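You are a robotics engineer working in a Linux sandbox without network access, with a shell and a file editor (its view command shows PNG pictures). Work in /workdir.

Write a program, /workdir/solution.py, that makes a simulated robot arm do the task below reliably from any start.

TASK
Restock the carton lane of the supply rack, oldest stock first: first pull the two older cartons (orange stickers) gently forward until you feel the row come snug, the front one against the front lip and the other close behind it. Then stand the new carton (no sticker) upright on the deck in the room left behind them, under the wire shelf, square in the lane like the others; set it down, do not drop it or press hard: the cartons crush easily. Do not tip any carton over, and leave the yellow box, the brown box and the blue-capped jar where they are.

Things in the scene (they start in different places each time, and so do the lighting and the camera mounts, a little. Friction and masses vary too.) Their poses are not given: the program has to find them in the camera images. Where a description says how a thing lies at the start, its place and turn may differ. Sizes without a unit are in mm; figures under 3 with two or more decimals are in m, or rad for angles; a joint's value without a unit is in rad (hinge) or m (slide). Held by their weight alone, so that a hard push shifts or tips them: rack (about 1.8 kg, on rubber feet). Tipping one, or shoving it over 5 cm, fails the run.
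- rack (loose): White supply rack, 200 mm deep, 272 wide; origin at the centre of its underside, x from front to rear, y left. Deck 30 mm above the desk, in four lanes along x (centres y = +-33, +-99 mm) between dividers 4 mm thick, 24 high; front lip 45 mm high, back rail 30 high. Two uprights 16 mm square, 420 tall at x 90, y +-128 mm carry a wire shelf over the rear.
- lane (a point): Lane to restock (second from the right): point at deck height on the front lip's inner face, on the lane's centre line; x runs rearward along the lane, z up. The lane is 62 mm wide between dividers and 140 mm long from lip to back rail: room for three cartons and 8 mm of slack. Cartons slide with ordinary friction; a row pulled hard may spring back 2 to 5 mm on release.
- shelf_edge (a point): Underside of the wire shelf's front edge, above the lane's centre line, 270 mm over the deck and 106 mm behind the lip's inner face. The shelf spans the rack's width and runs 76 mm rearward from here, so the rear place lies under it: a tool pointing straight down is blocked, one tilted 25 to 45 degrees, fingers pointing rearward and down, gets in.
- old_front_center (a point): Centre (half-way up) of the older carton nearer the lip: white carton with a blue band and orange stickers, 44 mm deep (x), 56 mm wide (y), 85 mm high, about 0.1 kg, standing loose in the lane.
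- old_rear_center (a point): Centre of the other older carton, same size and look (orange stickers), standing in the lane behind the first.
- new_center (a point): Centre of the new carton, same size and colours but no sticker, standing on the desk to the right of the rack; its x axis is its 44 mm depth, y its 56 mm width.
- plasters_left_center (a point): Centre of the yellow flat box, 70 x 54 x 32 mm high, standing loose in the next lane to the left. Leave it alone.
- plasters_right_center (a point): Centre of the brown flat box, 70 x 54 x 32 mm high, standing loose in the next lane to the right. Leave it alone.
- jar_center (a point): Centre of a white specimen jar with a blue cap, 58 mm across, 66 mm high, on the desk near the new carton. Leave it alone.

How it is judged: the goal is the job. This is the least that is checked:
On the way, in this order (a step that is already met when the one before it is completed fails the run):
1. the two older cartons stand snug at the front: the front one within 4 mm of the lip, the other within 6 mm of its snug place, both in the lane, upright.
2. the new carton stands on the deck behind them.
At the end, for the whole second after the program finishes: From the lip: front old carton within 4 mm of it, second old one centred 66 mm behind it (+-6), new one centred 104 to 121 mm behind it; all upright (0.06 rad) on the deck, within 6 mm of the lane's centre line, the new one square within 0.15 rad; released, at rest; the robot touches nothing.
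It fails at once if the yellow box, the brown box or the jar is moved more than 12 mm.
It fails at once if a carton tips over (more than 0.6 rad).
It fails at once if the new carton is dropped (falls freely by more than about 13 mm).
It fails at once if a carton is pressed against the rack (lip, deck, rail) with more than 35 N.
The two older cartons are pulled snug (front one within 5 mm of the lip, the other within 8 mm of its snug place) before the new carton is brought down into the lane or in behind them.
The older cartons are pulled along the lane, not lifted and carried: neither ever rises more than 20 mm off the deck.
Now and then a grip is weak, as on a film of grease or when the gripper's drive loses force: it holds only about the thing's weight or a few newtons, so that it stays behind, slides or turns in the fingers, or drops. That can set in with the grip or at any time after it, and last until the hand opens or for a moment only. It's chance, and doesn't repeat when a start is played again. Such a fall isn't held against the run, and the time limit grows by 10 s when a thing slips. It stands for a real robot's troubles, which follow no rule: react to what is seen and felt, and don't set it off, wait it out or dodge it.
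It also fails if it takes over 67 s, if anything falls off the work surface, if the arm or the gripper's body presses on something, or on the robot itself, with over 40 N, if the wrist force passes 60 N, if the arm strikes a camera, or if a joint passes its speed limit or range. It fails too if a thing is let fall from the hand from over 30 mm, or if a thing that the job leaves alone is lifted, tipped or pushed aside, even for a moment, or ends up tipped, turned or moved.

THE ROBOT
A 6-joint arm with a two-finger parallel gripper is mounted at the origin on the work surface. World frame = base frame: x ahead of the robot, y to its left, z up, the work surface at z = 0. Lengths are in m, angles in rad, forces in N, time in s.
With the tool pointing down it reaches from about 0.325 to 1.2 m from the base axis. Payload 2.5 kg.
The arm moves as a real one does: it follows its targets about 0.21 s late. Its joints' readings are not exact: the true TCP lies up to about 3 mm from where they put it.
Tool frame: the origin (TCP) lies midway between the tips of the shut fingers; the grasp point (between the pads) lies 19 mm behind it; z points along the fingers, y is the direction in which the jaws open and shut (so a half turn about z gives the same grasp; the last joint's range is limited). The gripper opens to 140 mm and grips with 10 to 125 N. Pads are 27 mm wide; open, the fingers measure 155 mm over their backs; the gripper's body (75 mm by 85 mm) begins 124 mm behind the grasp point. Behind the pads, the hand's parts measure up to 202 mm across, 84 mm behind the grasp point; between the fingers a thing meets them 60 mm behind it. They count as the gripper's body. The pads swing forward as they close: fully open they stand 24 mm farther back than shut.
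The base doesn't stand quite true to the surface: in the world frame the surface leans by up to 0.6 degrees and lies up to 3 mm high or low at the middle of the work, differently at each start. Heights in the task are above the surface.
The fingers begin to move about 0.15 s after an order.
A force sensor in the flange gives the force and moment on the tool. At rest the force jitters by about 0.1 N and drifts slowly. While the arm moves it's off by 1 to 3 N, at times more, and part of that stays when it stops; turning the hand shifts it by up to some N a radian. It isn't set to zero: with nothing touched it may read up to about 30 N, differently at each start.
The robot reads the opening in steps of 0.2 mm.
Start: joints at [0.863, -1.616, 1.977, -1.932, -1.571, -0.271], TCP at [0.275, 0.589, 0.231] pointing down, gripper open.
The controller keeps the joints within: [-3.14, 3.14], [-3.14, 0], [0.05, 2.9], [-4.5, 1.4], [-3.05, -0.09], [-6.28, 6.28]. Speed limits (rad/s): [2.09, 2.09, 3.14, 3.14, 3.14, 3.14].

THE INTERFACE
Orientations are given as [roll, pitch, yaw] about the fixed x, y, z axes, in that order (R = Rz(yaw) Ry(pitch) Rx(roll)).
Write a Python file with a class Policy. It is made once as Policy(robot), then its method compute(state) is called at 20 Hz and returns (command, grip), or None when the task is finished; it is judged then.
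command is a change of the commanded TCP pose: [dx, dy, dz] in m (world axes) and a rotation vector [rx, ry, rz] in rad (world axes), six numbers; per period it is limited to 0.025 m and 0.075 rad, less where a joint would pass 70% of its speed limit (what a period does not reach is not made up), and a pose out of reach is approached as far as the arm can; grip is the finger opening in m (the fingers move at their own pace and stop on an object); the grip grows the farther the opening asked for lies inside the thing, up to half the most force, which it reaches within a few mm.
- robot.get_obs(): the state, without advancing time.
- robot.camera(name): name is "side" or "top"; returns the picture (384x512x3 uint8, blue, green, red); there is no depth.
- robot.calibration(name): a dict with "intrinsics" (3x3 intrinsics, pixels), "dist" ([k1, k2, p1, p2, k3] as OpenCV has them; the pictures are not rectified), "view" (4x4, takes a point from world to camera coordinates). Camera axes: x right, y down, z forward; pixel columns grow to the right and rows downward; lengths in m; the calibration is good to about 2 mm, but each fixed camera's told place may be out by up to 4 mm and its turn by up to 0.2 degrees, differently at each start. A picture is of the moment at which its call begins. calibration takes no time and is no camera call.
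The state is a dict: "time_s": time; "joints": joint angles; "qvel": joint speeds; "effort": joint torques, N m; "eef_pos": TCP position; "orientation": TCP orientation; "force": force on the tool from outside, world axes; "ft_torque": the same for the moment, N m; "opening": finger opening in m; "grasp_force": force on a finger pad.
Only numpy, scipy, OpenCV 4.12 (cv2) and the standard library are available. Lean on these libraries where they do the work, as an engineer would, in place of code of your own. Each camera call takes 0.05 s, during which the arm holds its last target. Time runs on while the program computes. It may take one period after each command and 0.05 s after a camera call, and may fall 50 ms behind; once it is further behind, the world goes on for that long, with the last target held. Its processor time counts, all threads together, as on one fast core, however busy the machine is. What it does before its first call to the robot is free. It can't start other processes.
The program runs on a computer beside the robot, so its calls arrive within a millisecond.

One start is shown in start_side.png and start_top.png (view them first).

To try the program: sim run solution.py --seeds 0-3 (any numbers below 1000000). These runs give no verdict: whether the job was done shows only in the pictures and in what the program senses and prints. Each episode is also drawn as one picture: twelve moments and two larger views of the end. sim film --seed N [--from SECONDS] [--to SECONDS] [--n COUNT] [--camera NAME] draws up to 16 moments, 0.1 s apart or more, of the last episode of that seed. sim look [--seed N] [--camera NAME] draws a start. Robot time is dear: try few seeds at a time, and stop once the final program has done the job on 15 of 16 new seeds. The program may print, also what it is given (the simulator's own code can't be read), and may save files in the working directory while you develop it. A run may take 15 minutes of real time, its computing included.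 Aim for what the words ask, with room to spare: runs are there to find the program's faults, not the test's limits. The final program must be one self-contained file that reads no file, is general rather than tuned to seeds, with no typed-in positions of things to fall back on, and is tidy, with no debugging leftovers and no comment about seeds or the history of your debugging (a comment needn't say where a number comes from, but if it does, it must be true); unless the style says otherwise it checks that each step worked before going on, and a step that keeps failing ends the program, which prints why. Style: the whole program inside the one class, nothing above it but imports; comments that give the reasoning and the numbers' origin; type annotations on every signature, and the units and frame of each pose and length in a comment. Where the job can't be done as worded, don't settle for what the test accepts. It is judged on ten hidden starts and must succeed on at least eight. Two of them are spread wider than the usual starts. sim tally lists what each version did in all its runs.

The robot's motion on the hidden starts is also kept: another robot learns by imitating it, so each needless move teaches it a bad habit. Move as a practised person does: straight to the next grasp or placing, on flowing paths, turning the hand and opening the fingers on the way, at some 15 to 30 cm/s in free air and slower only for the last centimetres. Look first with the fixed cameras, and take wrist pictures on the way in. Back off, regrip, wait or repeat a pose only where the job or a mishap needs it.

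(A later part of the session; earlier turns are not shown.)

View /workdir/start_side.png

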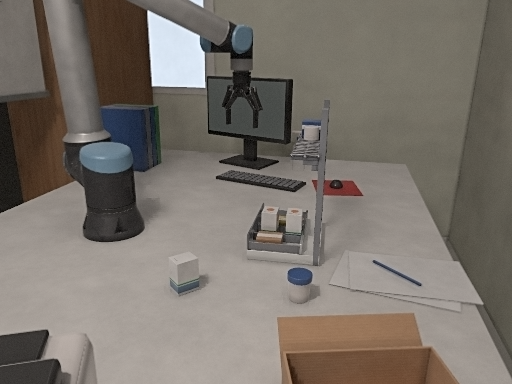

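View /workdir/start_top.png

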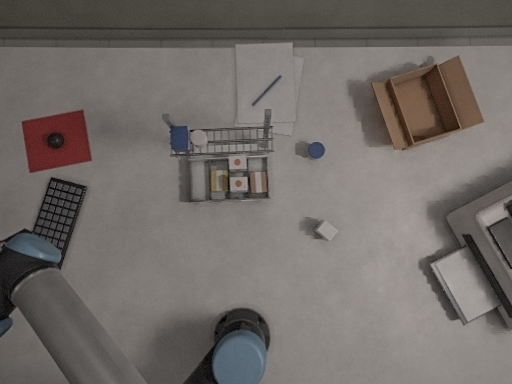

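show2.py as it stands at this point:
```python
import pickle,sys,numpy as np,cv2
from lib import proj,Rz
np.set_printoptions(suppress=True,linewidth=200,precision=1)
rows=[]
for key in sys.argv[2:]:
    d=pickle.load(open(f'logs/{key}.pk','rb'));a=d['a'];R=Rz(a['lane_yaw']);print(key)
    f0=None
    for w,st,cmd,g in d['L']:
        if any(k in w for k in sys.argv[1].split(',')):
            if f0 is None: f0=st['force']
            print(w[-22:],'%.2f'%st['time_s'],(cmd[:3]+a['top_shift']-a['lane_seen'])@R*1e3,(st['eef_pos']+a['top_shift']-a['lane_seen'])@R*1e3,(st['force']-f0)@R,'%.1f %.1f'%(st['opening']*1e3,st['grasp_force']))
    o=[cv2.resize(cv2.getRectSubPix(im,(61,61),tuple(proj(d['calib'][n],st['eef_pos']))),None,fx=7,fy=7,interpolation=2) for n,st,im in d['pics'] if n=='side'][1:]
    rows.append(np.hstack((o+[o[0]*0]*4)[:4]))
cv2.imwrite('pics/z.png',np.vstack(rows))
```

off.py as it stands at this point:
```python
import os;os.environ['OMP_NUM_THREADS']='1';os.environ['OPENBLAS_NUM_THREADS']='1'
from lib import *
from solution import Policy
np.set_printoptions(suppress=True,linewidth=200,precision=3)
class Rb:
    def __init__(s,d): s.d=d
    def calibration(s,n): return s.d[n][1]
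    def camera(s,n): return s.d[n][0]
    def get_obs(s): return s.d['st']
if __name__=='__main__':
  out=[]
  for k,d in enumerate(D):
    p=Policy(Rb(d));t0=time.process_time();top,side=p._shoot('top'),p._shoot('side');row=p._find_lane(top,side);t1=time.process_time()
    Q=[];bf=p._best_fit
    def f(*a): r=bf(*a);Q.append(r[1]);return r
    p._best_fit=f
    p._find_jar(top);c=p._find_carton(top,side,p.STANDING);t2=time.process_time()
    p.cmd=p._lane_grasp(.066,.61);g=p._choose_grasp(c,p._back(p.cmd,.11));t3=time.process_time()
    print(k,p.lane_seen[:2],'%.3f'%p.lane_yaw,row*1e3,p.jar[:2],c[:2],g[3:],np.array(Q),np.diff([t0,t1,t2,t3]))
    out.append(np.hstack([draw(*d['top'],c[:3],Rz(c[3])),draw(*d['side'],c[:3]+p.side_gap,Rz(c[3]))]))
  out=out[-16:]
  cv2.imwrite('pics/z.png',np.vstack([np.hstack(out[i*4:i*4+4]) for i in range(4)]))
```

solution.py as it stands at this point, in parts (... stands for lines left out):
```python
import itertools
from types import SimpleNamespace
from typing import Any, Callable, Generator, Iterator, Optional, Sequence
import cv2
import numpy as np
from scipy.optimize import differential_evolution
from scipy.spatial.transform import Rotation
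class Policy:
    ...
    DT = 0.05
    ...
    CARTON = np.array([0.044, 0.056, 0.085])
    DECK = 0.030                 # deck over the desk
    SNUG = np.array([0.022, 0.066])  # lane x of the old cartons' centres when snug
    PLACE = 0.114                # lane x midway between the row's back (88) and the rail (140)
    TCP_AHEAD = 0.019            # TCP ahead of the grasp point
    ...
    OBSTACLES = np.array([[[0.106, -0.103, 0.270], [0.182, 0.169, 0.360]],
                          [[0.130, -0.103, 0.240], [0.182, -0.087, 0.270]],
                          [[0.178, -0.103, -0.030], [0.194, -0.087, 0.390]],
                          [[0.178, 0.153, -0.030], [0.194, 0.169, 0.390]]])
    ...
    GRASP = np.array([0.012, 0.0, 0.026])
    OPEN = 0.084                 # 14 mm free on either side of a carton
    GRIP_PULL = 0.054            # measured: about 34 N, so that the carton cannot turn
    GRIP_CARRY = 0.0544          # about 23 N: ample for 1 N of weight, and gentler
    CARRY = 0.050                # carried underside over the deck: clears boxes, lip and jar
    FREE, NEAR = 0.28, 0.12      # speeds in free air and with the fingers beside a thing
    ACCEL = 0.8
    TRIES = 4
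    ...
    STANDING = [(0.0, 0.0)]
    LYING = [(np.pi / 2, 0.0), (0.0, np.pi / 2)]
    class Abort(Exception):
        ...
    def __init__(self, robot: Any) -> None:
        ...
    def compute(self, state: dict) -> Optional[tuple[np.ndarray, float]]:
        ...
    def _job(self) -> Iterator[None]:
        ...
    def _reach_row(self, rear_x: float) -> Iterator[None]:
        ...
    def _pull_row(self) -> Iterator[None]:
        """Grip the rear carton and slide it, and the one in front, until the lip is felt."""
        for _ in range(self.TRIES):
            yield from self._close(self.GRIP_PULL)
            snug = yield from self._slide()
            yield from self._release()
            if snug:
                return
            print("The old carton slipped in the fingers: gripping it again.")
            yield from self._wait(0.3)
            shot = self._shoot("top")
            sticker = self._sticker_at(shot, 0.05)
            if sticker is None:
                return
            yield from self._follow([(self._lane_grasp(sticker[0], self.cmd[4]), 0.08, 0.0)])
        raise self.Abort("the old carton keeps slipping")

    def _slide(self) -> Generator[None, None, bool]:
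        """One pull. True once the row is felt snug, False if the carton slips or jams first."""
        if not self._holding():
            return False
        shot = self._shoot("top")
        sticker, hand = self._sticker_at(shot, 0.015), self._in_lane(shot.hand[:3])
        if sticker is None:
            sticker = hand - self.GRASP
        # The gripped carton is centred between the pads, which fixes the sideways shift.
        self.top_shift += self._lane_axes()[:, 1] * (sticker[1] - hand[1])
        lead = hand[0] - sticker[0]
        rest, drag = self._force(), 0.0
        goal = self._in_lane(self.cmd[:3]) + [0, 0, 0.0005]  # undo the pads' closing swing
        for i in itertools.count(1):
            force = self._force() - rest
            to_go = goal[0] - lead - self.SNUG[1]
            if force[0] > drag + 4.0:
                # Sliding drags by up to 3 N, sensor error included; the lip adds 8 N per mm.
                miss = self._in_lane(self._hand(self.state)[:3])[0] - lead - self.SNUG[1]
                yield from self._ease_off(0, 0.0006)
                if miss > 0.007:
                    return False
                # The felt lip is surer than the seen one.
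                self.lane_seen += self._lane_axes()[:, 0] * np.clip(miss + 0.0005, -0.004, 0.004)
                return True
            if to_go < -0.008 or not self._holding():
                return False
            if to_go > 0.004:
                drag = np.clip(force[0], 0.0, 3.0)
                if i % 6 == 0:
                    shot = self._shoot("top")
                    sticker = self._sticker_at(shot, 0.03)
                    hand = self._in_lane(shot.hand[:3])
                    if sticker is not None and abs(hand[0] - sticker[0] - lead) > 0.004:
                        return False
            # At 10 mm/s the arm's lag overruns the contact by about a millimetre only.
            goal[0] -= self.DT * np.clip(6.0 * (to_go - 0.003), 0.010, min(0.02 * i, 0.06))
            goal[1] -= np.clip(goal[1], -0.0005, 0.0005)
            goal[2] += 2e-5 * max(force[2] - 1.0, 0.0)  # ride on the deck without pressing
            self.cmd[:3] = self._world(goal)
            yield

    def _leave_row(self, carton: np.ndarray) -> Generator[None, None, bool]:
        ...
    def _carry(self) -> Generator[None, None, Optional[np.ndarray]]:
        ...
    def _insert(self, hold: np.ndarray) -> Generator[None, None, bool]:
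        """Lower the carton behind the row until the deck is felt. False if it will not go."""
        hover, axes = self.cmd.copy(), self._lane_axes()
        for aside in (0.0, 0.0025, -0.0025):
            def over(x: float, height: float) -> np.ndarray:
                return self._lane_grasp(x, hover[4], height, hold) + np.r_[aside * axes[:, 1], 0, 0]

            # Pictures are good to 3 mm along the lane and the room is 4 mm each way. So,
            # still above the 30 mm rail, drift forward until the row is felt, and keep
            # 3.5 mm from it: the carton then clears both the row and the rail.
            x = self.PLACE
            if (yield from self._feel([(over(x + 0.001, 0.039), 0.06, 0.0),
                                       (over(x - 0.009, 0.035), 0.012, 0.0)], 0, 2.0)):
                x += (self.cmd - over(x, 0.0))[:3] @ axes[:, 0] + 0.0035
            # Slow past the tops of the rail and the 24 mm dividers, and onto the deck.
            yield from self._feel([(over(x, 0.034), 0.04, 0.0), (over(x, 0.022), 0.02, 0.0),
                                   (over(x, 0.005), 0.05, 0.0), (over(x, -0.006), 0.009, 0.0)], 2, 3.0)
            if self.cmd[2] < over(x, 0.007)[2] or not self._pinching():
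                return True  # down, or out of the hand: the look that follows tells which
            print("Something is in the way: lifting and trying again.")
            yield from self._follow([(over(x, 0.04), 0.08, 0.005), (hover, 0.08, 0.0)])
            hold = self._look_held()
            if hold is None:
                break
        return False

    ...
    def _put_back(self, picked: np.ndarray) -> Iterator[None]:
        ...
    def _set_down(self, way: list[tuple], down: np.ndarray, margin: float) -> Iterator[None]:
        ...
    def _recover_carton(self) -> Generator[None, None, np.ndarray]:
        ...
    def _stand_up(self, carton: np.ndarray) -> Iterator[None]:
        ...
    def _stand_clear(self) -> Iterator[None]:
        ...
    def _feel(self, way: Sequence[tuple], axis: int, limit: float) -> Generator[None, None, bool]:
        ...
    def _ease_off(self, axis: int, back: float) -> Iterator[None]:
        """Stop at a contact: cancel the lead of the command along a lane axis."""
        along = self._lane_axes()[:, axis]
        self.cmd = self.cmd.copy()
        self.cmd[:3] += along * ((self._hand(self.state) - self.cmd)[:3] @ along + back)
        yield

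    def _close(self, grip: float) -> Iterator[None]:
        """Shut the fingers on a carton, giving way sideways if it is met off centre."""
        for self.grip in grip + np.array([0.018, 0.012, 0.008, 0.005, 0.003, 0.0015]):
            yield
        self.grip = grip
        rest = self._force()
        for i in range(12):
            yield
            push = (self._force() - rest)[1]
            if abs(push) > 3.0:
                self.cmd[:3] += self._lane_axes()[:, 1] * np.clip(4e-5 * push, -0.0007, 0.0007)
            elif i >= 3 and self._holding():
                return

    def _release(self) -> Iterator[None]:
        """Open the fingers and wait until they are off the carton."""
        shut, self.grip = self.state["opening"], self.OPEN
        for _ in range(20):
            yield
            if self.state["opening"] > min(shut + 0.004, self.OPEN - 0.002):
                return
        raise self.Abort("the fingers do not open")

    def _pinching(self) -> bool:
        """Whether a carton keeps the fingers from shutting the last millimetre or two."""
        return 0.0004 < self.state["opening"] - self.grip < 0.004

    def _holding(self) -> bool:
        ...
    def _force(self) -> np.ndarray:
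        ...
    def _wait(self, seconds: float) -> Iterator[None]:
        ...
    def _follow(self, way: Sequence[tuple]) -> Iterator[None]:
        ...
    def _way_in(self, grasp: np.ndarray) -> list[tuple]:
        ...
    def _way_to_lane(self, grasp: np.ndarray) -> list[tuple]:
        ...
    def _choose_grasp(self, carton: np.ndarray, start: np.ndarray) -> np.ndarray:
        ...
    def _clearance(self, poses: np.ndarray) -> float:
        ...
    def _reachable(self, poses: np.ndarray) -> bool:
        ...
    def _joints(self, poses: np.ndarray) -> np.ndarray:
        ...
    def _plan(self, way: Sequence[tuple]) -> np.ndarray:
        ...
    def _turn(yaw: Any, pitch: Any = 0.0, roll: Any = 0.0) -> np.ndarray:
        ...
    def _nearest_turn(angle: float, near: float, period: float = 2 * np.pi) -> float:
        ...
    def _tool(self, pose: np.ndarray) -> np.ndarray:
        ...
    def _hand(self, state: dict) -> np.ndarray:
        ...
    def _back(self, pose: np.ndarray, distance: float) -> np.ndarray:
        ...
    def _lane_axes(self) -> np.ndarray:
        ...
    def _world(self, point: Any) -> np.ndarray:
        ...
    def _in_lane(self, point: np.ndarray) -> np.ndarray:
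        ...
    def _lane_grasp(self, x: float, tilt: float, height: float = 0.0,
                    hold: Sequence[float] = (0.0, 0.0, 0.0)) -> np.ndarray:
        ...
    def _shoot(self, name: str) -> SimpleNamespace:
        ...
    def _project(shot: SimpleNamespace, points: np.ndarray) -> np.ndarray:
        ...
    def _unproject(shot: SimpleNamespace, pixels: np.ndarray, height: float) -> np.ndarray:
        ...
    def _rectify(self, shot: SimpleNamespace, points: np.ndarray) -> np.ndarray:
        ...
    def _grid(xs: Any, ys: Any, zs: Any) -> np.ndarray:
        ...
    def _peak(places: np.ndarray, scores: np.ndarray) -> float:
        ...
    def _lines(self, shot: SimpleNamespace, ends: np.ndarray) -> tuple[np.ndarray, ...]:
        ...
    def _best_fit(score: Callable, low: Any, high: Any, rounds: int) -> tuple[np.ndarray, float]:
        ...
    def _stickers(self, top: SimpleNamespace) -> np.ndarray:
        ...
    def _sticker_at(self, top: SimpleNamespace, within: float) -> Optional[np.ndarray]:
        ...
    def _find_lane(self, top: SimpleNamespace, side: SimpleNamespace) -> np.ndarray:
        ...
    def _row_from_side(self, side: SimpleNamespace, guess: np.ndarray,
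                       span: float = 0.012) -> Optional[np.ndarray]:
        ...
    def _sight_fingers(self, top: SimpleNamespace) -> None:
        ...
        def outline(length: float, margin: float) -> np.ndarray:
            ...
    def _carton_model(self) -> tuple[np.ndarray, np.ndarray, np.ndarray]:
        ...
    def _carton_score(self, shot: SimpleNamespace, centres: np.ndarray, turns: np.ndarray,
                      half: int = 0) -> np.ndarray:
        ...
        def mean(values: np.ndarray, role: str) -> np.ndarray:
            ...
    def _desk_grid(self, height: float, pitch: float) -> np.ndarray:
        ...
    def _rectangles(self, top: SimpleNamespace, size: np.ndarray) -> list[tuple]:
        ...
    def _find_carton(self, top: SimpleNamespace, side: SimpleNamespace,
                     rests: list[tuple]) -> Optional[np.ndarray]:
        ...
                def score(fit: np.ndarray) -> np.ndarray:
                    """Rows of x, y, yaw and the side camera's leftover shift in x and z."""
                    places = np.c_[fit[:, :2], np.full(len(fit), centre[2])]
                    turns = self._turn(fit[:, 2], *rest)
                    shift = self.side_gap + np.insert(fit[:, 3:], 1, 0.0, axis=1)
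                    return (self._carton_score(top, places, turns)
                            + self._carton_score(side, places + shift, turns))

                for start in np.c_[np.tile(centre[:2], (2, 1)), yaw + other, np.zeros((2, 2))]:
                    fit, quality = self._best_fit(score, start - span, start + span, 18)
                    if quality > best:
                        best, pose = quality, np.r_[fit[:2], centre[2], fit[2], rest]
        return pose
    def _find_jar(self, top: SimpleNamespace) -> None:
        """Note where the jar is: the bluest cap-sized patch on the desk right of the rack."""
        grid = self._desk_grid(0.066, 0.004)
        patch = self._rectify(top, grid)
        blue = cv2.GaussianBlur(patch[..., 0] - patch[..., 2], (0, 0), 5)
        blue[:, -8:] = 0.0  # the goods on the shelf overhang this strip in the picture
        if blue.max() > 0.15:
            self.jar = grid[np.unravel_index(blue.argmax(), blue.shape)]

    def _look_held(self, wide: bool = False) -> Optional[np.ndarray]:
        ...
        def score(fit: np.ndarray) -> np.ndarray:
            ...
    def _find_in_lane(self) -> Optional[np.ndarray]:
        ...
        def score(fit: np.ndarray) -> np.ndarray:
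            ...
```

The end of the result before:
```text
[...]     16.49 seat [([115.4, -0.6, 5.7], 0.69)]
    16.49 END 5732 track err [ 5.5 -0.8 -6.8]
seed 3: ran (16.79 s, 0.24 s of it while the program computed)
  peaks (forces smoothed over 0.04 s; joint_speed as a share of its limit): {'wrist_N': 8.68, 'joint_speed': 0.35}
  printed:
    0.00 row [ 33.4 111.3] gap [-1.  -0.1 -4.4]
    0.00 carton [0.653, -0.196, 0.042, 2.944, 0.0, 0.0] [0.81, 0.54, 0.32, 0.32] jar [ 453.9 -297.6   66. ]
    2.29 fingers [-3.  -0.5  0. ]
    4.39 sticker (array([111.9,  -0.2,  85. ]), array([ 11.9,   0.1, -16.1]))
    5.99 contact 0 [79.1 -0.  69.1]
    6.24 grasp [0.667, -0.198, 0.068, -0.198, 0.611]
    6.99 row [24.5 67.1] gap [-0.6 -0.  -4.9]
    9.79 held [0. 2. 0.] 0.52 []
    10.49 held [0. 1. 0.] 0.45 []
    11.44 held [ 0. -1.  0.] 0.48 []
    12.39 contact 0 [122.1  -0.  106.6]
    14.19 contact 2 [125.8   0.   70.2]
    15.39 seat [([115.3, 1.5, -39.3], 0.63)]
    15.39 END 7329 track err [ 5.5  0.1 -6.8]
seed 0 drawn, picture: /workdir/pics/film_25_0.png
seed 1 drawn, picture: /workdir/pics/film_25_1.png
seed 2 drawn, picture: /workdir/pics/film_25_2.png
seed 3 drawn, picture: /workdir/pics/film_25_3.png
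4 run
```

```bash
cd /workdir; python3 show2.py _slide,_insert,_close 5732 | cut -c1-130 | awk 'NR%2==0'; cat > t6.py <<'E'
from off import *
for k in (4,7,14,15,0):
    p=Policy(Rb(D[k]));top,side=p._shoot('top'),p._shoot('side');p._find_lane(top,side)
    g=p._desk_grid(.066,.004);patch=p._rectify(top,g);b=patch[...,0]-patch[...,2];print(patch.shape,b.max(),np.median(b),cv2.GaussianBlur(b,(0,0),5).max(),np.isnan(b).sum())
E
python3 t6.py
```

View /workdir/pics/film_25_2.png

```text
_pull_row/_close 4.04 [111.9  -0.4  68.5] [113.9  -0.5  66.2] [0. 0. 0.] 84.1 0.0
_pull_row/_close 4.14 [111.9  -0.4  68.5] [118.6  -0.5  59.2] [-1.7 -0.   0.1] 84.1 0.0
_pull_row/_close 4.24 [111.9  -0.4  68.5] [121.   -0.4  55.4] [-1.3  0.4  0.2] 74.4 0.0
_pull_row/_close 4.34 [111.9  -0.4  68.5] [122.1  -0.4  53.9] [-0.7  0.5  0.6] 62.1 0.0
_pull_row/_close 4.44 [111.9  -0.4  68.5] [122.6  -0.4  53.3] [-1.1  1.2  1.1] 57.1 0.2
_pull_row/_slide 4.54 [110.9  -0.   69. ] [123.1  -0.4  53.5] [-3.8  0.5  7.5] 55.2 33.5
_pull_row/_slide 4.69 [105.9  -0.   69. ] [123.1  -0.4  53.4] [0.3 0.9 3.2] 55.2 30.4
_pull_row/_close 5.59 [111.4  -0.   68.5] [116.2  -0.   53.2] [-2.1  0.8  0. ] 84.1 0.0
_pull_row/_close 5.69 [111.4  -0.   68.5] [119.2  -0.1  53.2] [-1.2  0.5  0.3] 84.1 0.0
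_pull_row/_close 5.79 [111.4  -0.   68.5] [121.   -0.1  53.1] [-1.4  0.5  0.1] 74.4 0.0
_pull_row/_close 5.89 [111.4  -0.   68.5] [121.8  -0.1  53. ] [-1.8  0.2  0.8] 62.1 0.0
_pull_row/_close 5.99 [111.4  -0.   68.5] [122.1  -0.   52.9] [-2.   0.4  0.7] 57.1 0.0
_pull_row/_slide 6.09 [110.4  -0.   69. ] [122.3  -0.1  53.1] [-3.2  0.7  2.8] 55.2 30.5
_pull_row/_slide 6.24 [105.4  -0.   69. ] [122.3  -0.1  53.1] [-1.8  0.7  1.5] 55.2 30.6
_pull_row/_slide 6.34 [99.4  0.  69. ] [121.   -0.1  53.2] [-0.9  0.5 -1. ] 55.2 30.6
_pull_row/_slide 6.49 [93.4  0.  69. ] [115.4  -0.   53.3] [-1.3  0.1 -0.8] 55.2 30.6
_pull_row/_slide 6.59 [87.4  0.  69. ] [111.4  -0.   53.3] [-0.8  0.3 -1. ] 55.2 30.6
_pull_row/_slide 6.69 [83.9 -0.  69. ] [106.6  -0.   53.3] [-0.3  0.4 -1.5] 55.0 30.6
_pull_row/_slide 6.84 [82.2 -0.  69. ] [99.4  0.  53.4] [-0.4  0.5 -0.3] 55.0 30.6
_pull_row/_slide 6.94 [81.2 -0.  69. ] [96.4  0.  53.4] [-0.6  0.8 -0.4] 55.0 30.6
_pull_row/_slide 7.04 [80.2 -0.  69. ] [94.3  0.  53.4] [-0.6  0.2 -0.5] 55.0 30.6
_pull_row/_slide 7.14 [79.2 -0.  69. ] [92.9  0.  53.4] [ 0.1  0.7 -0.2] 55.0 30.6
_pull_row/_slide 7.24 [78.2  0.  69. ] [91.7  0.  53.4] [-0.8  0.1 -0.3] 55.0 30.6
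_pull_row/_slide 7.34 [77.2  0.  69. ] [90.6  0.  53.4] [-1.4  0.6 -0.9] 55.0 30.6
_pull_row/_slide 7.44 [76.2  0.  69. ] [89.6  0.  53.4] [-0.5  0.4 -0.4] 55.0 30.6
_pull_row/_slide 7.54 [75.2 -0.  69. ] [88.6  0.  53.4] [ 1.8 -0.1 -0.6] 55.0 30.6
_close 10.34 [  31.6 -240.8   38.5] [  33.5 -241.3   36. ] [-1.5  0.5  0.4] 84.1 0.0
_close 10.44 [  31.6 -240.8   38.5] [  38.1 -240.9   29.1] [-0.7  0.3 -0.1] 84.1 0.0
_close 10.54 [  31.6 -240.8   38.5] [  40.6 -240.7   25.4] [-1.2  0.3 -0. ] 74.4 0.0
_close 10.64 [  31.6 -240.8   38.5] [  41.7 -240.7   23.9] [-1.3  0.2  0.4] 62.6 0.3
_close 10.74 [  31.6 -240.8   38.5] [  42.2 -240.7   23.3] [-1.6 -0.2  1. ] 57.5 0.4
_insert/_feel 12.84 [130.1   0.  118.1] [142.  -19.3 103.3] [-1.   2.1 -1.1] 55.2 21.8
_insert/_feel 12.99 [125.   -0.  115.8] [141.7  -5.7 102.9] [-0.9  0.6 -1.1] 55.2 21.8
_insert/_feel 13.09 [121.4   0.  114.3] [140.5  -2.3 102.2] [-0.7  0.4 -1.2] 55.2 21.8
_insert/_feel 13.19 [120.3   0.  113.8] [137.3  -0.8 100.8] [-1.  -0.3 -1.8] 55.2 21.8
_insert/_feel 13.29 [119.2   0.  113.4] [134.3  -0.3  99.4] [-0.9  1.  -1.1] 55.2 21.8
_insert/_feel 13.39 [118.1   0.  112.9] [132.2  -0.1  98.5] [-0.9  0.2 -1.4] 55.2 21.8
el/_ease_off/_ease_off 13.49 [120.3  -0.  112.7] [130.8  -0.   98. ] [ 2.1  0.1 -0.5] 55.2 21.7
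_insert/_feel 13.59 [122.5  -0.  110.7] [130.5  -0.1  98.3] [5.2 0.1 0.7] 55.2 21.7
_insert/_feel 13.69 [123.8   0.  108.5] [131.   -0.1  97.5] [-0.3  0.3 -0.9] 55.2 21.9
_insert/_feel 13.79 [123.8  -0.  106.5] [132.3   0.   95.6] [-1.  -0.2 -1.5] 55.2 21.9
_insert/_feel 13.89 [123.8  -0.  104.5] [133.5   0.   93.7] [-1.3  0.3 -1.1] 55.2 21.9
_insert/_feel 13.99 [123.8  -0.  102.5] [134.1   0.   91.8] [-1.6  0.6 -1.4] 55.2 21.9
_insert/_feel 14.09 [123.8  -0.  100.5] [134.3   0.   89.8] [-0.9  0.2 -1. ] 55.2 21.9
_insert/_feel 14.19 [123.8  -0.   98.5] [134.4   0.   87.8] [-1.4  0.4 -0.6] 55.2 21.9
_insert/_feel 14.29 [123.8   0.   95.6] [134.5   0.   85.8] [-1.5  0.5 -1.6] 55.2 21.9
_insert/_feel 14.39 [123.8  -0.   90.7] [134.5   0.   83.7] [-1.2  0.2 -0.7] 55.2 21.9
_insert/_feel 14.49 [123.8  -0.   85.7] [134.6   0.   80.9] [-0.8  0.3 -0.6] 55.2 21.9
_insert/_feel 14.59 [123.8  -0.   80.8] [134.6   0.   76.9] [-1.6  1.1 -0.5] 55.2 21.9
_insert/_feel 14.69 [123.8   0.   79.4] [134.6   0.   72.3] [-1.   0.3 -1. ] 55.2 21.9
_insert/_feel 14.79 [123.8  -0.   78.5] [134.5   0.   68.1] [-2.  -0.  -1.3] 55.2 21.9
_insert/_feel 14.89 [123.8  -0.   77.6] [134.5   0.   65.3] [-1.3  0.7 -1.2] 55.2 21.9
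_insert/_feel 14.99 [123.8  -0.   76.7] [134.5   0.   63.7] [-1.7  0.4 -1. ] 55.2 21.9
_insert/_feel 15.09 [123.8  -0.   75.8] [134.5   0.   62.5] [-2.4  0.9 -1. ] 55.2 21.9
_insert/_feel 15.19 [123.8  -0.   74.9] [134.5   0.   61.5] [-1.9  0.5 -1.1] 55.2 21.9
el/_ease_off/_ease_off 15.29 [123.8  -0.   76.6] [134.6   0.   60.7] [-1.6  0.4  3.2] 55.2 22.2
(180, 163, 3) 0.30610037 -0.07887578 0.14617597 0
(180, 163, 3) 0.2388258 -0.05677128 0.10987695 0
(180, 163, 3) 0.2958765 -0.05173111 0.14457808 0
(180, 163, 3) 0.1056695 -0.05049324 0.039505657 0
(180, 163, 3) 0.4807334 -0.08426094 0.24048333 0
```

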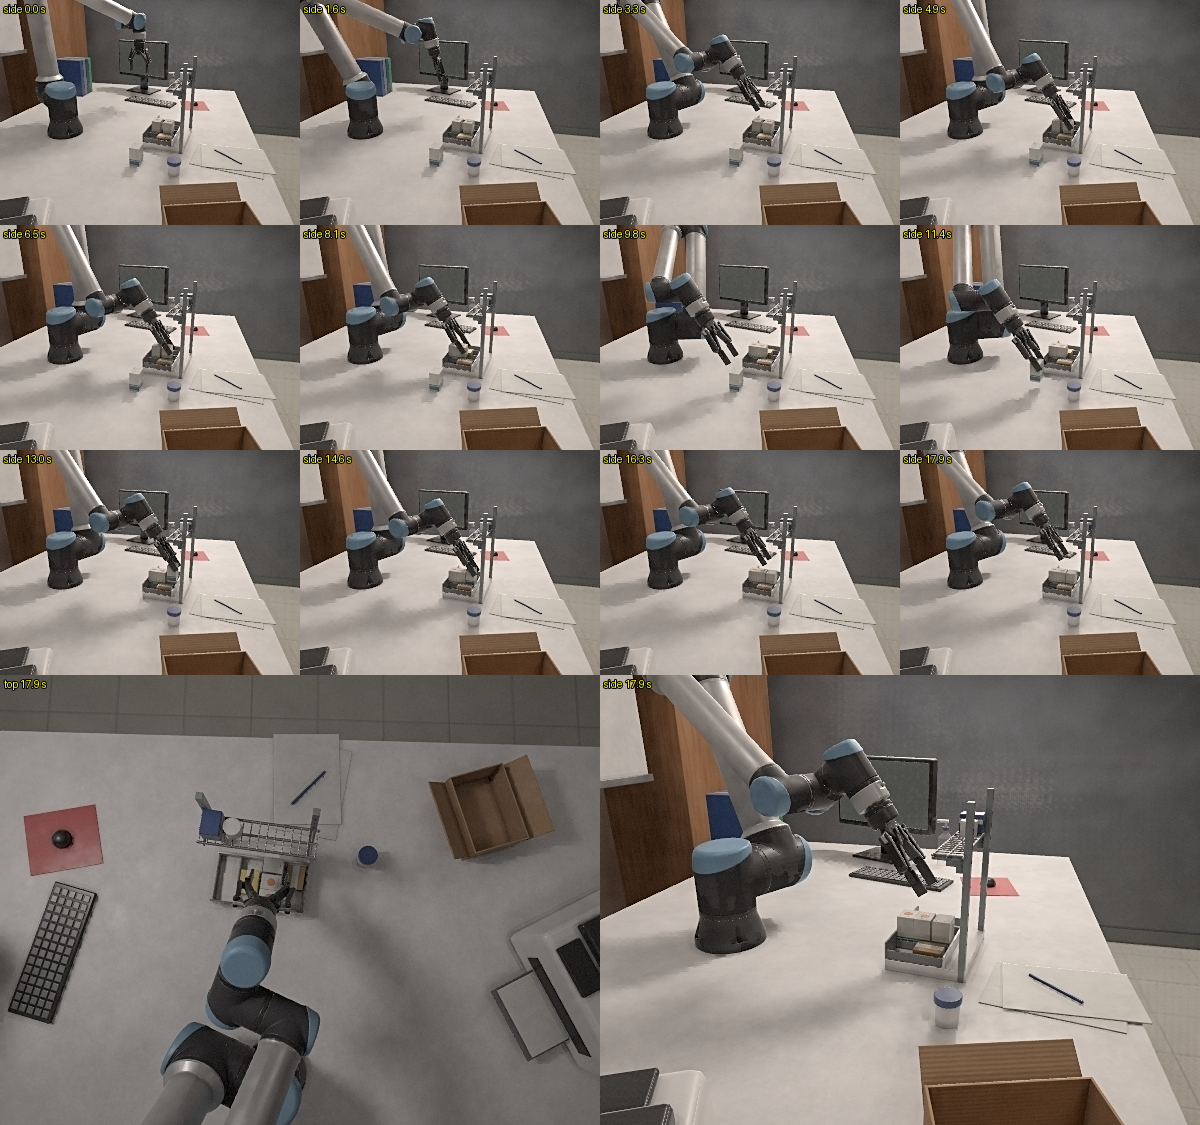

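```bash
cd /workdir; cat > ed.py <<'E'
s=open('solution.py').read()
def cut(a,b,new):
    global s
    i=s.index(a);j=s.index(b,i) if b else len(s);s=s[:i]+new+s[j:]
def rep(a,b):
    global s
    assert s.count(a)==1,a;s=s.replace(a,b)
def save(): open('solution.py','w').write(s)
E
cat > e1.py <<'E'
exec(open('ed.py').read())
cut("        rest, drag = self._force(), 0.0","            # At 10 mm/s the arm",'''        goal = self._in_lane(self.cmd[:3]) + [0, 0, 0.0005]  # undo the pads' closing swing
        forces = []
        for i in itertools.count(1):
            forces.append(self._force())
            to_go = goal[0] - lead - self.SNUG[1]
            miss = self._in_lane(self._hand(self.state)[:3])[0] - lead - self.SNUG[1]
            # The lip adds 8 N per mm. The first 0.3 s say nothing: the strain of gripping
            # relaxes and sliding friction sets in, some 4 N together.
            rise = forces[-1][0] - np.median(np.array(forces[-8:][:4])[:, 0])
            if (i > 8 and miss < 0.007 and rise > 3.5) or forces[-1][0] > forces[0][0] + 13.0:
                yield from self._ease_off(0, 0.0006)
                if miss > 0.007:
                    return False
                # The felt lip is surer than the seen one.
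                self.lane_seen += self._lane_axes()[:, 0] * np.clip(miss + 0.0005, -0.004, 0.004)
                return True
            if miss < -0.006 or not self._holding():
                return False
            if to_go > 0.004 and i % 6 == 0:
                shot = self._shoot("top")
                sticker = self._sticker_at(shot, 0.03)
                hand = self._in_lane(shot.hand[:3])
                if sticker is not None and abs(hand[0] - sticker[0] - lead) > 0.004:
                    return False
''')
rep("""            goal[2] += 2e-5 * max(force[2] - 1.0, 0.0)  # ride on the deck without pressing
""","""            goal[2] += 2e-5 * max(forces[-1][2] - free[2] - 2.0, 0.0)  # ride, do not press
""")
rep("    def _slide(self) -> Generator[None, None, bool]:\n        \"\"\"One pull. True once the row is felt snug, False if the carton slips or jams first.\"\"\"",
"    def _slide(self, free: np.ndarray) -> Generator[None, None, bool]:\n        \"\"\"One pull. True once the row is felt snug, False if the carton slips or jams first.\n\n        free is the wrist force (lane axes) with nothing touched.\n        \"\"\"")
rep("""            yield from self._close(self.GRIP_PULL)
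            snug = yield from self._slide()""","""            free = yield from self._close(self.GRIP_PULL)
            snug = yield from self._slide(free)""")
rep("The old carton slipped in the fingers:","The old carton slipped or jammed:")
cut("    def _close(","    def _release",'''    def _close(self, grip: float) -> Generator[None, None, np.ndarray]:
        """Shut the fingers on a carton, giving way sideways if it is met off centre.

        The fingers slow down for the last millimetres while the arm settles. Returns the
        wrist force (lane axes) from just before they touch.
        """
        for self.grip in grip + np.array([0.018, 0.012, 0.008, 0.005, 0.003, 0.0015]):
            yield
        self.grip, free = grip, self._force()
        jaws = self._tool(self.cmd)[:, 1]
        for i in range(12):
            yield
            push = self._lane_axes() @ (self._force() - free) @ jaws
            if abs(push) > 3.0:
                self.cmd[:3] += jaws * np.clip(4e-5 * push, -0.0007, 0.0007)
            elif i >= 3 and self._holding():
                break
        return free

''')
cut("            x = self.PLACE\n","            # Slow past",'''            felt = yield from self._feel([(over(self.PLACE + 0.002, 0.040), 0.06, 0.0),
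                                          (over(self.PLACE - 0.014, 0.035), 0.012, 0.0)], 0, 2.0)
            x = (self.cmd - over(0.0, 0.0))[:3] @ axes[:, 0] + (0.0032 if felt else 0.005)
''')
rep("# 3.5 mm from it","# 3 mm from it")
rep("return 0.0004 <","return 0.0003 <")
rep("if blue.max() > 0.15:","if blue.max() > np.median(blue) + 0.05:")
rep("""                        best, pose = quality, np.r_[fit[:2], centre[2], fit[2], rest]
""","""                        # The cameras are about equally good in x: meet half-way.
                        best = quality
                        pose = np.r_[fit[0] + fit[3] / 2, fit[1], centre[2], fit[2], rest]
""")
save()
E
python3 e1.py; cat solution.py devtail.py > dev.py; sim run dev.py --seeds 4-11 | grep -v "picture\|0.00 row"
```

```text
seed 4: ran (19.11 s, 0.26 s of it while the program computed)
  peaks (forces smoothed over 0.04 s; joint_speed as a share of its limit): {'wrist_N': 9.18, 'joint_speed': 0.35}
  printed:
    0.00 carton [0.577, -0.396, 0.042, 2.137, 0.0, 0.0] [0.51, 0.4, 0.18, 0.18] jar [ 481.2 -303.    66. ]
    2.56 fingers [-6.   1.5  0. ]
    4.66 sticker (array([112.8,  -0.5,  85. ]), array([ 11.1,   0.5, -16.1]))
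    6.76 contact 0 [73.9 -0.1 69.8]
    7.01 grasp [0.589, -0.407, 0.068, -1.004, 0.611]
    7.76 row [22.2 67. ] gap [ 1.6 -0.2  3.4]
    11.01 held [3. 2. 0.] 0.29 []
    12.31 held [-2. -1.  0.] 0.42 []
    13.26 held [-1. -2.  0.] 0.41 []
    16.51 contact 2 [118.    0.   73.6]
    17.71 seat [([113.8, -1.9, -40.4], 0.56)]
    17.71 END 0486 track err [ 5.5 -0.8 -6.8]
seed 5: ran (17.96 s, 0.26 s of it while the program computed)
  peaks (forces smoothed over 0.04 s; joint_speed as a share of its limit): {'wrist_N': 8.7, 'joint_speed': 0.5}
  printed:
    0.00 carton [0.574, -0.365, 0.042, 2.378, 0.0, 0.0] [0.45, 0.51, 0.52, 0.67] jar [ 306.8 -422.2   66. ]
    2.31 fingers [-4.5  2.5  0. ]
    4.36 sticker (array([93.8,  0.2, 85. ]), array([ 12.6,  -0.2, -16. ]))
    5.86 contact 0 [77.6 -0.  69.6]
    6.11 grasp [0.587, -0.376, 0.068, -0.764, 0.611]
    6.86 row [23.6 64.4] gap [-1.4  0.1  1.8]
    10.21 held [ 7. -1.  0.] 0.42 []
    11.56 held [ 3. -4.  0.] 0.34 []
    12.51 held [ 1. -5.  0.] 0.47 []
    13.51 contact 0 [120.2   0.  111.6]
    15.36 contact 2 [123.6   0.   73.7]
    16.56 seat [([115.1, -0.7, -1.4], 0.6)]
    16.56 END 7246 track err [ 5.6 -0.5 -6.8]
seed 6: ran (17.64 s, 0.24 s of it while the program computed)
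  peaks (forces smoothed over 0.04 s; joint_speed as a share of its limit): {'wrist_N': 8.59, 'joint_speed': 0.48}
  printed:
    0.00 carton [0.406, -0.251, 0.042, 2.732, 0.0, 0.0] [0.59, 0.72, 0.36, 0.42] jar [ 606.  -283.2   66. ]
    2.34 fingers [-6.5  0.   0. ]
    4.44 sticker (array([111.3,   0.6,  85. ]), array([ 11.2,  -0.6, -16. ]))
    5.99 contact 0 [79.2 -0.1 69.8]
    6.24 grasp [0.424, -0.256, 0.068, -0.409, 0.611]
    6.99 row [23.6 69.5] gap [ 0.8 -0.   3.6]
    9.84 held [5. 2. 0.] 0.4 []
    10.89 held [ 1. -1.  0.] 0.34 []
    11.84 held [ 0. -1.  0.] 0.39 []
    13.04 contact 0 [119.5  -0.  107. ]
    15.04 contact 2 [122.9   0.   68.3]
    16.24 seat [([110.2, -3.5, 56.2], 0.59)]
    16.24 END 3040 track err [ 5.5 -0.3 -6.8]
seed 7: ran (44.67 s, 3.02 s of it while the program computed)
  peaks (forces smoothed over 0.04 s; joint_speed as a share of its limit): {'wrist_N': 45.41, 'joint_speed': 0.55}
  printed:
    0.00 carton [0.385, -0.252, 0.043, 2.49, 0.0, 0.0] [0.7, 0.52, 0.28, 0.29] jar [ 621.4 -301.7   66. ]
    2.45 fingers [-6.  0.  0.]
    4.55 sticker (array([111.7,   0.8,  85. ]), array([ 11.6,  -0.8, -16.1]))
    6.30 contact 0 [77.3 -0.  69.2]
    6.55 grasp [0.4, -0.26, 0.069, -0.652, 0.559]
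    7.30 row [22.  65.6] gap [-3.5  0.3  3.8]
    10.30 held None 0.44 []
    The new carton slipped or would not go in: taking it afresh.
    10.55 held [12.7  1.2 41.6] 0.44 [([12.7, 1.2, 41.6], 0.44)]
    12.00 contact 2 [ -99.7 -312.4   38.9]
    13.20 seat []
    13.20 carton [0.291, -0.234, 0.022, 0.82, 1.571, 0.0] [0.23, 0.3, 0.33, 0.36, 0.41, 0.15, 0.44, 0.26, 0.26, 0.26, 0.31, 0.33] jar [ 621.4 -301.7   66. ]
    The new carton lies on its side: standing it up.
    20.12 carton [0.39, -0.257, 0.043, 2.648, 0.0, 0.0] [0.61, 0.52, 0.46, 0.49, 0.4, 0.16, 0.23, 0.35, 0.27, 0.32, 0.29, 0.36] jar [ 621.4 -301.7   66. ]
    20.12 grasp [0.407, -0.264, 0.068, -0.494, 0.611]
    23.92 held None 0.31 []
    The new carton slipped or would not go in: taking it afresh.
    24.17 held [  25.     0.4 -182.8] 0.39 [([25.0, 0.4, -182.8], 0.39)]
    25.87 contact 2 [ -95.2 -317.    38.9]
    27.07 seat []
    27.07 carton [0.334, -0.237, 0.022, 3.878, 1.571, 0.0] [0.42, 0.22, 0.35, 0.3, 0.33, 0.45, 0.41, 0.15, 0.44, 0.44, 0.36, 0.33] jar [ 621.4 -301.7   66. ]
    The new carton lies on its side: standing it up.
    33.36 carton [0.412, -0.262, 0.043, 2.697, 0.0, 0.0] [0.68, 0.5, 0.28, 0.27, 0.19, 0.45, 0.41, 0.14, 0.2, 0.44, 0.21, 0.26] jar [ 621.4 -301.7   66. ]
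    33.36 grasp [0.429, -0.268, 0.069, -0.445, 0.611]
    37.22 held [ 7. -1.  0.] 0.46 []
    38.37 held [ 3. -3.  0.] 0.4 []
    39.32 held [ 1. -3.  0.] 0.43 []
    40.27 contact 0 [121.    0.  109.6]
    42.07 contact 2 [124.5   0.   72.3]
    43.27 seat [([115.0, -1.0, -28.7], 0.67)]
    43.27 END 2765 track err [ 5.4 -0.5 -6.8]
seed 8: ran (19.81 s, 0.96 s of it while the program computed)
  peaks (forces smoothed over 0.04 s; joint_speed as a share of its limit): {'wrist_N': 21.47, 'joint_speed': 0.4}
  printed:
    0.00 carton [0.384, -0.373, 0.042, 2.35, 0.0, 0.0] [0.63, 0.51, 0.29, 0.25] jar [ 613.7 -359.2   66. ]
    1.94 fingers [-3.   1.5  0. ]
    3.99 sticker (array([96.9, -1.9, 85. ]), array([ 10.7,   1.9, -16. ]))
    The old carton slipped or jammed: gripping it again.
    6.54 sticker (array([66.2,  0.2, 85. ]), array([  2.1,  -0.2, -15.9]))
    7.34 sticker (array([66.9, -0.4, 85. ]), array([ 11.3,   0.4, -16.3]))
    The old carton slipped or jammed: gripping it again.
    8.84 sticker (array([66.1,  0.3, 85. ]), array([  2.6,  -0.3, -16. ]))
    9.64 sticker (array([66.8,  0.1, 85. ]), array([ 11.4,  -0.1, -16.3]))
    10.09 contact 0 [76.4 -0.  69.2]
    10.34 grasp [0.395, -0.381, 0.068, -0.792, 0.611]
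    11.09 row [21.  66.5] gap [-2.3 -0.3 -3.2]
    14.99 held None 0.37 []
    The new carton slipped or would not go in: taking it afresh.
    15.24 held [  16.2    7.6 -226.5] 0.39 [([16.2, 7.6, -226.5], 0.39)]
    16.49 contact 2 [-188.  -559.8   39.1]
    17.69 seat []
    17.69 carton [0.617, -0.35, 0.022, 1.815, 1.571, 0.0] [0.28, 0.33, 0.28, 0.33, 0.53, 0.43, 0.36, 0.38, 0.3, 0.29, 0.31, 0.23] jar [ 613.7 -359.2   66. ]
    The new carton lies on its side: standing it up.
    Stopped: the fallen carton lies where the hand cannot turn it
    17.69 END 6899 track err [ 3.5 -4.1 -6.9]
seed 9: ran (17.7 s, 0.25 s of it while the program computed)
  peaks (forces smoothed over 0.04 s; joint_speed as a share of its limit): {'wrist_N': 10.66, 'joint_speed': 0.64}
  printed:
    0.00 carton [0.601, -0.247, 0.042, 0.138, 0.0, 0.0] [0.7, 0.55, 0.23, 0.23] jar [ 416.4 -242.8   66. ]
    3.15 fingers [3.5 2.5 0. ]
    5.40 sticker (array([92.8,  1.8, 85. ]), array([ 15.5,  -1. , -15.9]))
    7.10 contact 0 [80.   0.8 69.6]
    7.35 grasp [0.61, -0.249, 0.068, 0.138, 0.611]
    8.10 row [21.6 67.2] gap [-8.  -1.  -2.1]
    10.60 held [-2.  0.  0.] 0.41 []
    11.00 held [-3.  0.  0.] 0.39 []
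    11.95 held [-3. -1.  0.] 0.44 []
    13.25 contact 0 [124.1   1.  106.5]
    15.10 contact 2 [130.4   1.   69.8]
    16.30 seat [([119.1, 1.9, -56.4], 0.72)]
    16.30 END 5860 track err [ 8.1  1.3 -6.9]
seed 10: ran (28.72 s, 1.68 s of it while the program computed)
  peaks (forces smoothed over 0.04 s; joint_speed as a share of its limit): {'wrist_N': 12.56, 'joint_speed': 0.43}
  printed:
    0.00 carton [0.551, -0.349, 0.042, -0.062, 0.0, 0.0] [0.54, 0.42, 0.25, 0.21] jar [ 412.5 -278.    66. ]
    2.67 fingers [-3.   1.5  0. ]
    4.77 sticker (array([103.4,  -0.2,  85. ]), array([ 11. ,   0.1, -16. ]))
    6.37 contact 0 [76.7 -0.1 69.7]
    6.62 grasp [0.566, -0.352, 0.068, -0.062, 0.611]
    7.37 row [22.5 66.8] gap [-1.1  0.1  7.7]
    The new carton slipped or would not go in: taking it afresh.
    10.32 held [  6.3 -32.9   2.2] 0.29 [([6.3, -32.9, 2.2], 0.29)]
    11.57 seat []
    11.57 carton [0.421, -0.293, 0.028, 0.468, 0.0, 1.571] [0.25, 0.23, 0.31, 0.26, 0.21, 0.46, 0.28, 0.3, 0.54, 0.36, 0.28, 0.24] jar [ 412.5 -278.    66. ]
    The new carton lies on its side: standing it up.
    17.75 carton [0.556, -0.349, 0.042, -0.049, 0.0, 0.0] [0.59, 0.44, 0.27, 0.31, 0.14, 0.17, 0.24, 0.15, 0.26, 0.32, 0.25, 0.19] jar [ 412.5 -278.    66. ]
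    17.75 grasp [0.571, -0.351, 0.068, -0.049, 0.611]
    21.43 held [ 2. -2.  0.] 0.31 []
    22.12 held [ 2. -3.  0.] 0.25 []
    23.07 held [ 1. -4.  0.] 0.38 []
    24.07 contact 0 [120.1   0.  110.4]
    26.12 contact 2 [123.7   0.   71.1]
    27.32 seat [([112.8, -1.1, 33.0], 0.65)]
    27.32 END 2198 track err [ 5.5 -1.  -6.8]
seed 11: ran (18.98 s, 0.23 s of it while the program computed)
  peaks (forces smoothed over 0.04 s; joint_speed as a share of its limit): {'wrist_N': 8.02, 'joint_speed': 0.4}
  printed:
    0.00 carton [0.564, -0.423, 0.042, 2.332, 0.0, 0.0] [0.56, 0.41, 0.44, 0.36] jar [ 437.8 -375.1   66. ]
    1.98 fingers [-10.5   3.5   0. ]
    4.13 sticker (array([117.4,  -2.4,  85. ]), array([ 10.8,   2.4, -16. ]))
    5.78 contact 0 [78.4 -0.  69.2]
    6.03 grasp [0.584, -0.433, 0.068, -0.809, 0.611]
    6.78 row [23.8 69. ] gap [ 1.9 -0.3  1. ]
    10.63 held [10.  7.  0.] 0.36 []
    12.48 held [1. 0. 0.] 0.4 []
    13.43 held [0. 1. 0.] 0.36 []
    14.58 contact 0 [120.5  -0.  105.3]
    16.38 contact 2 [123.9  -0.   68.2]
    17.58 seat [([109.8, -0.1, -13.9], 0.47)]
    17.58 END 8012 track err [ 5.5 -0.6 -6.9]
8 run
```

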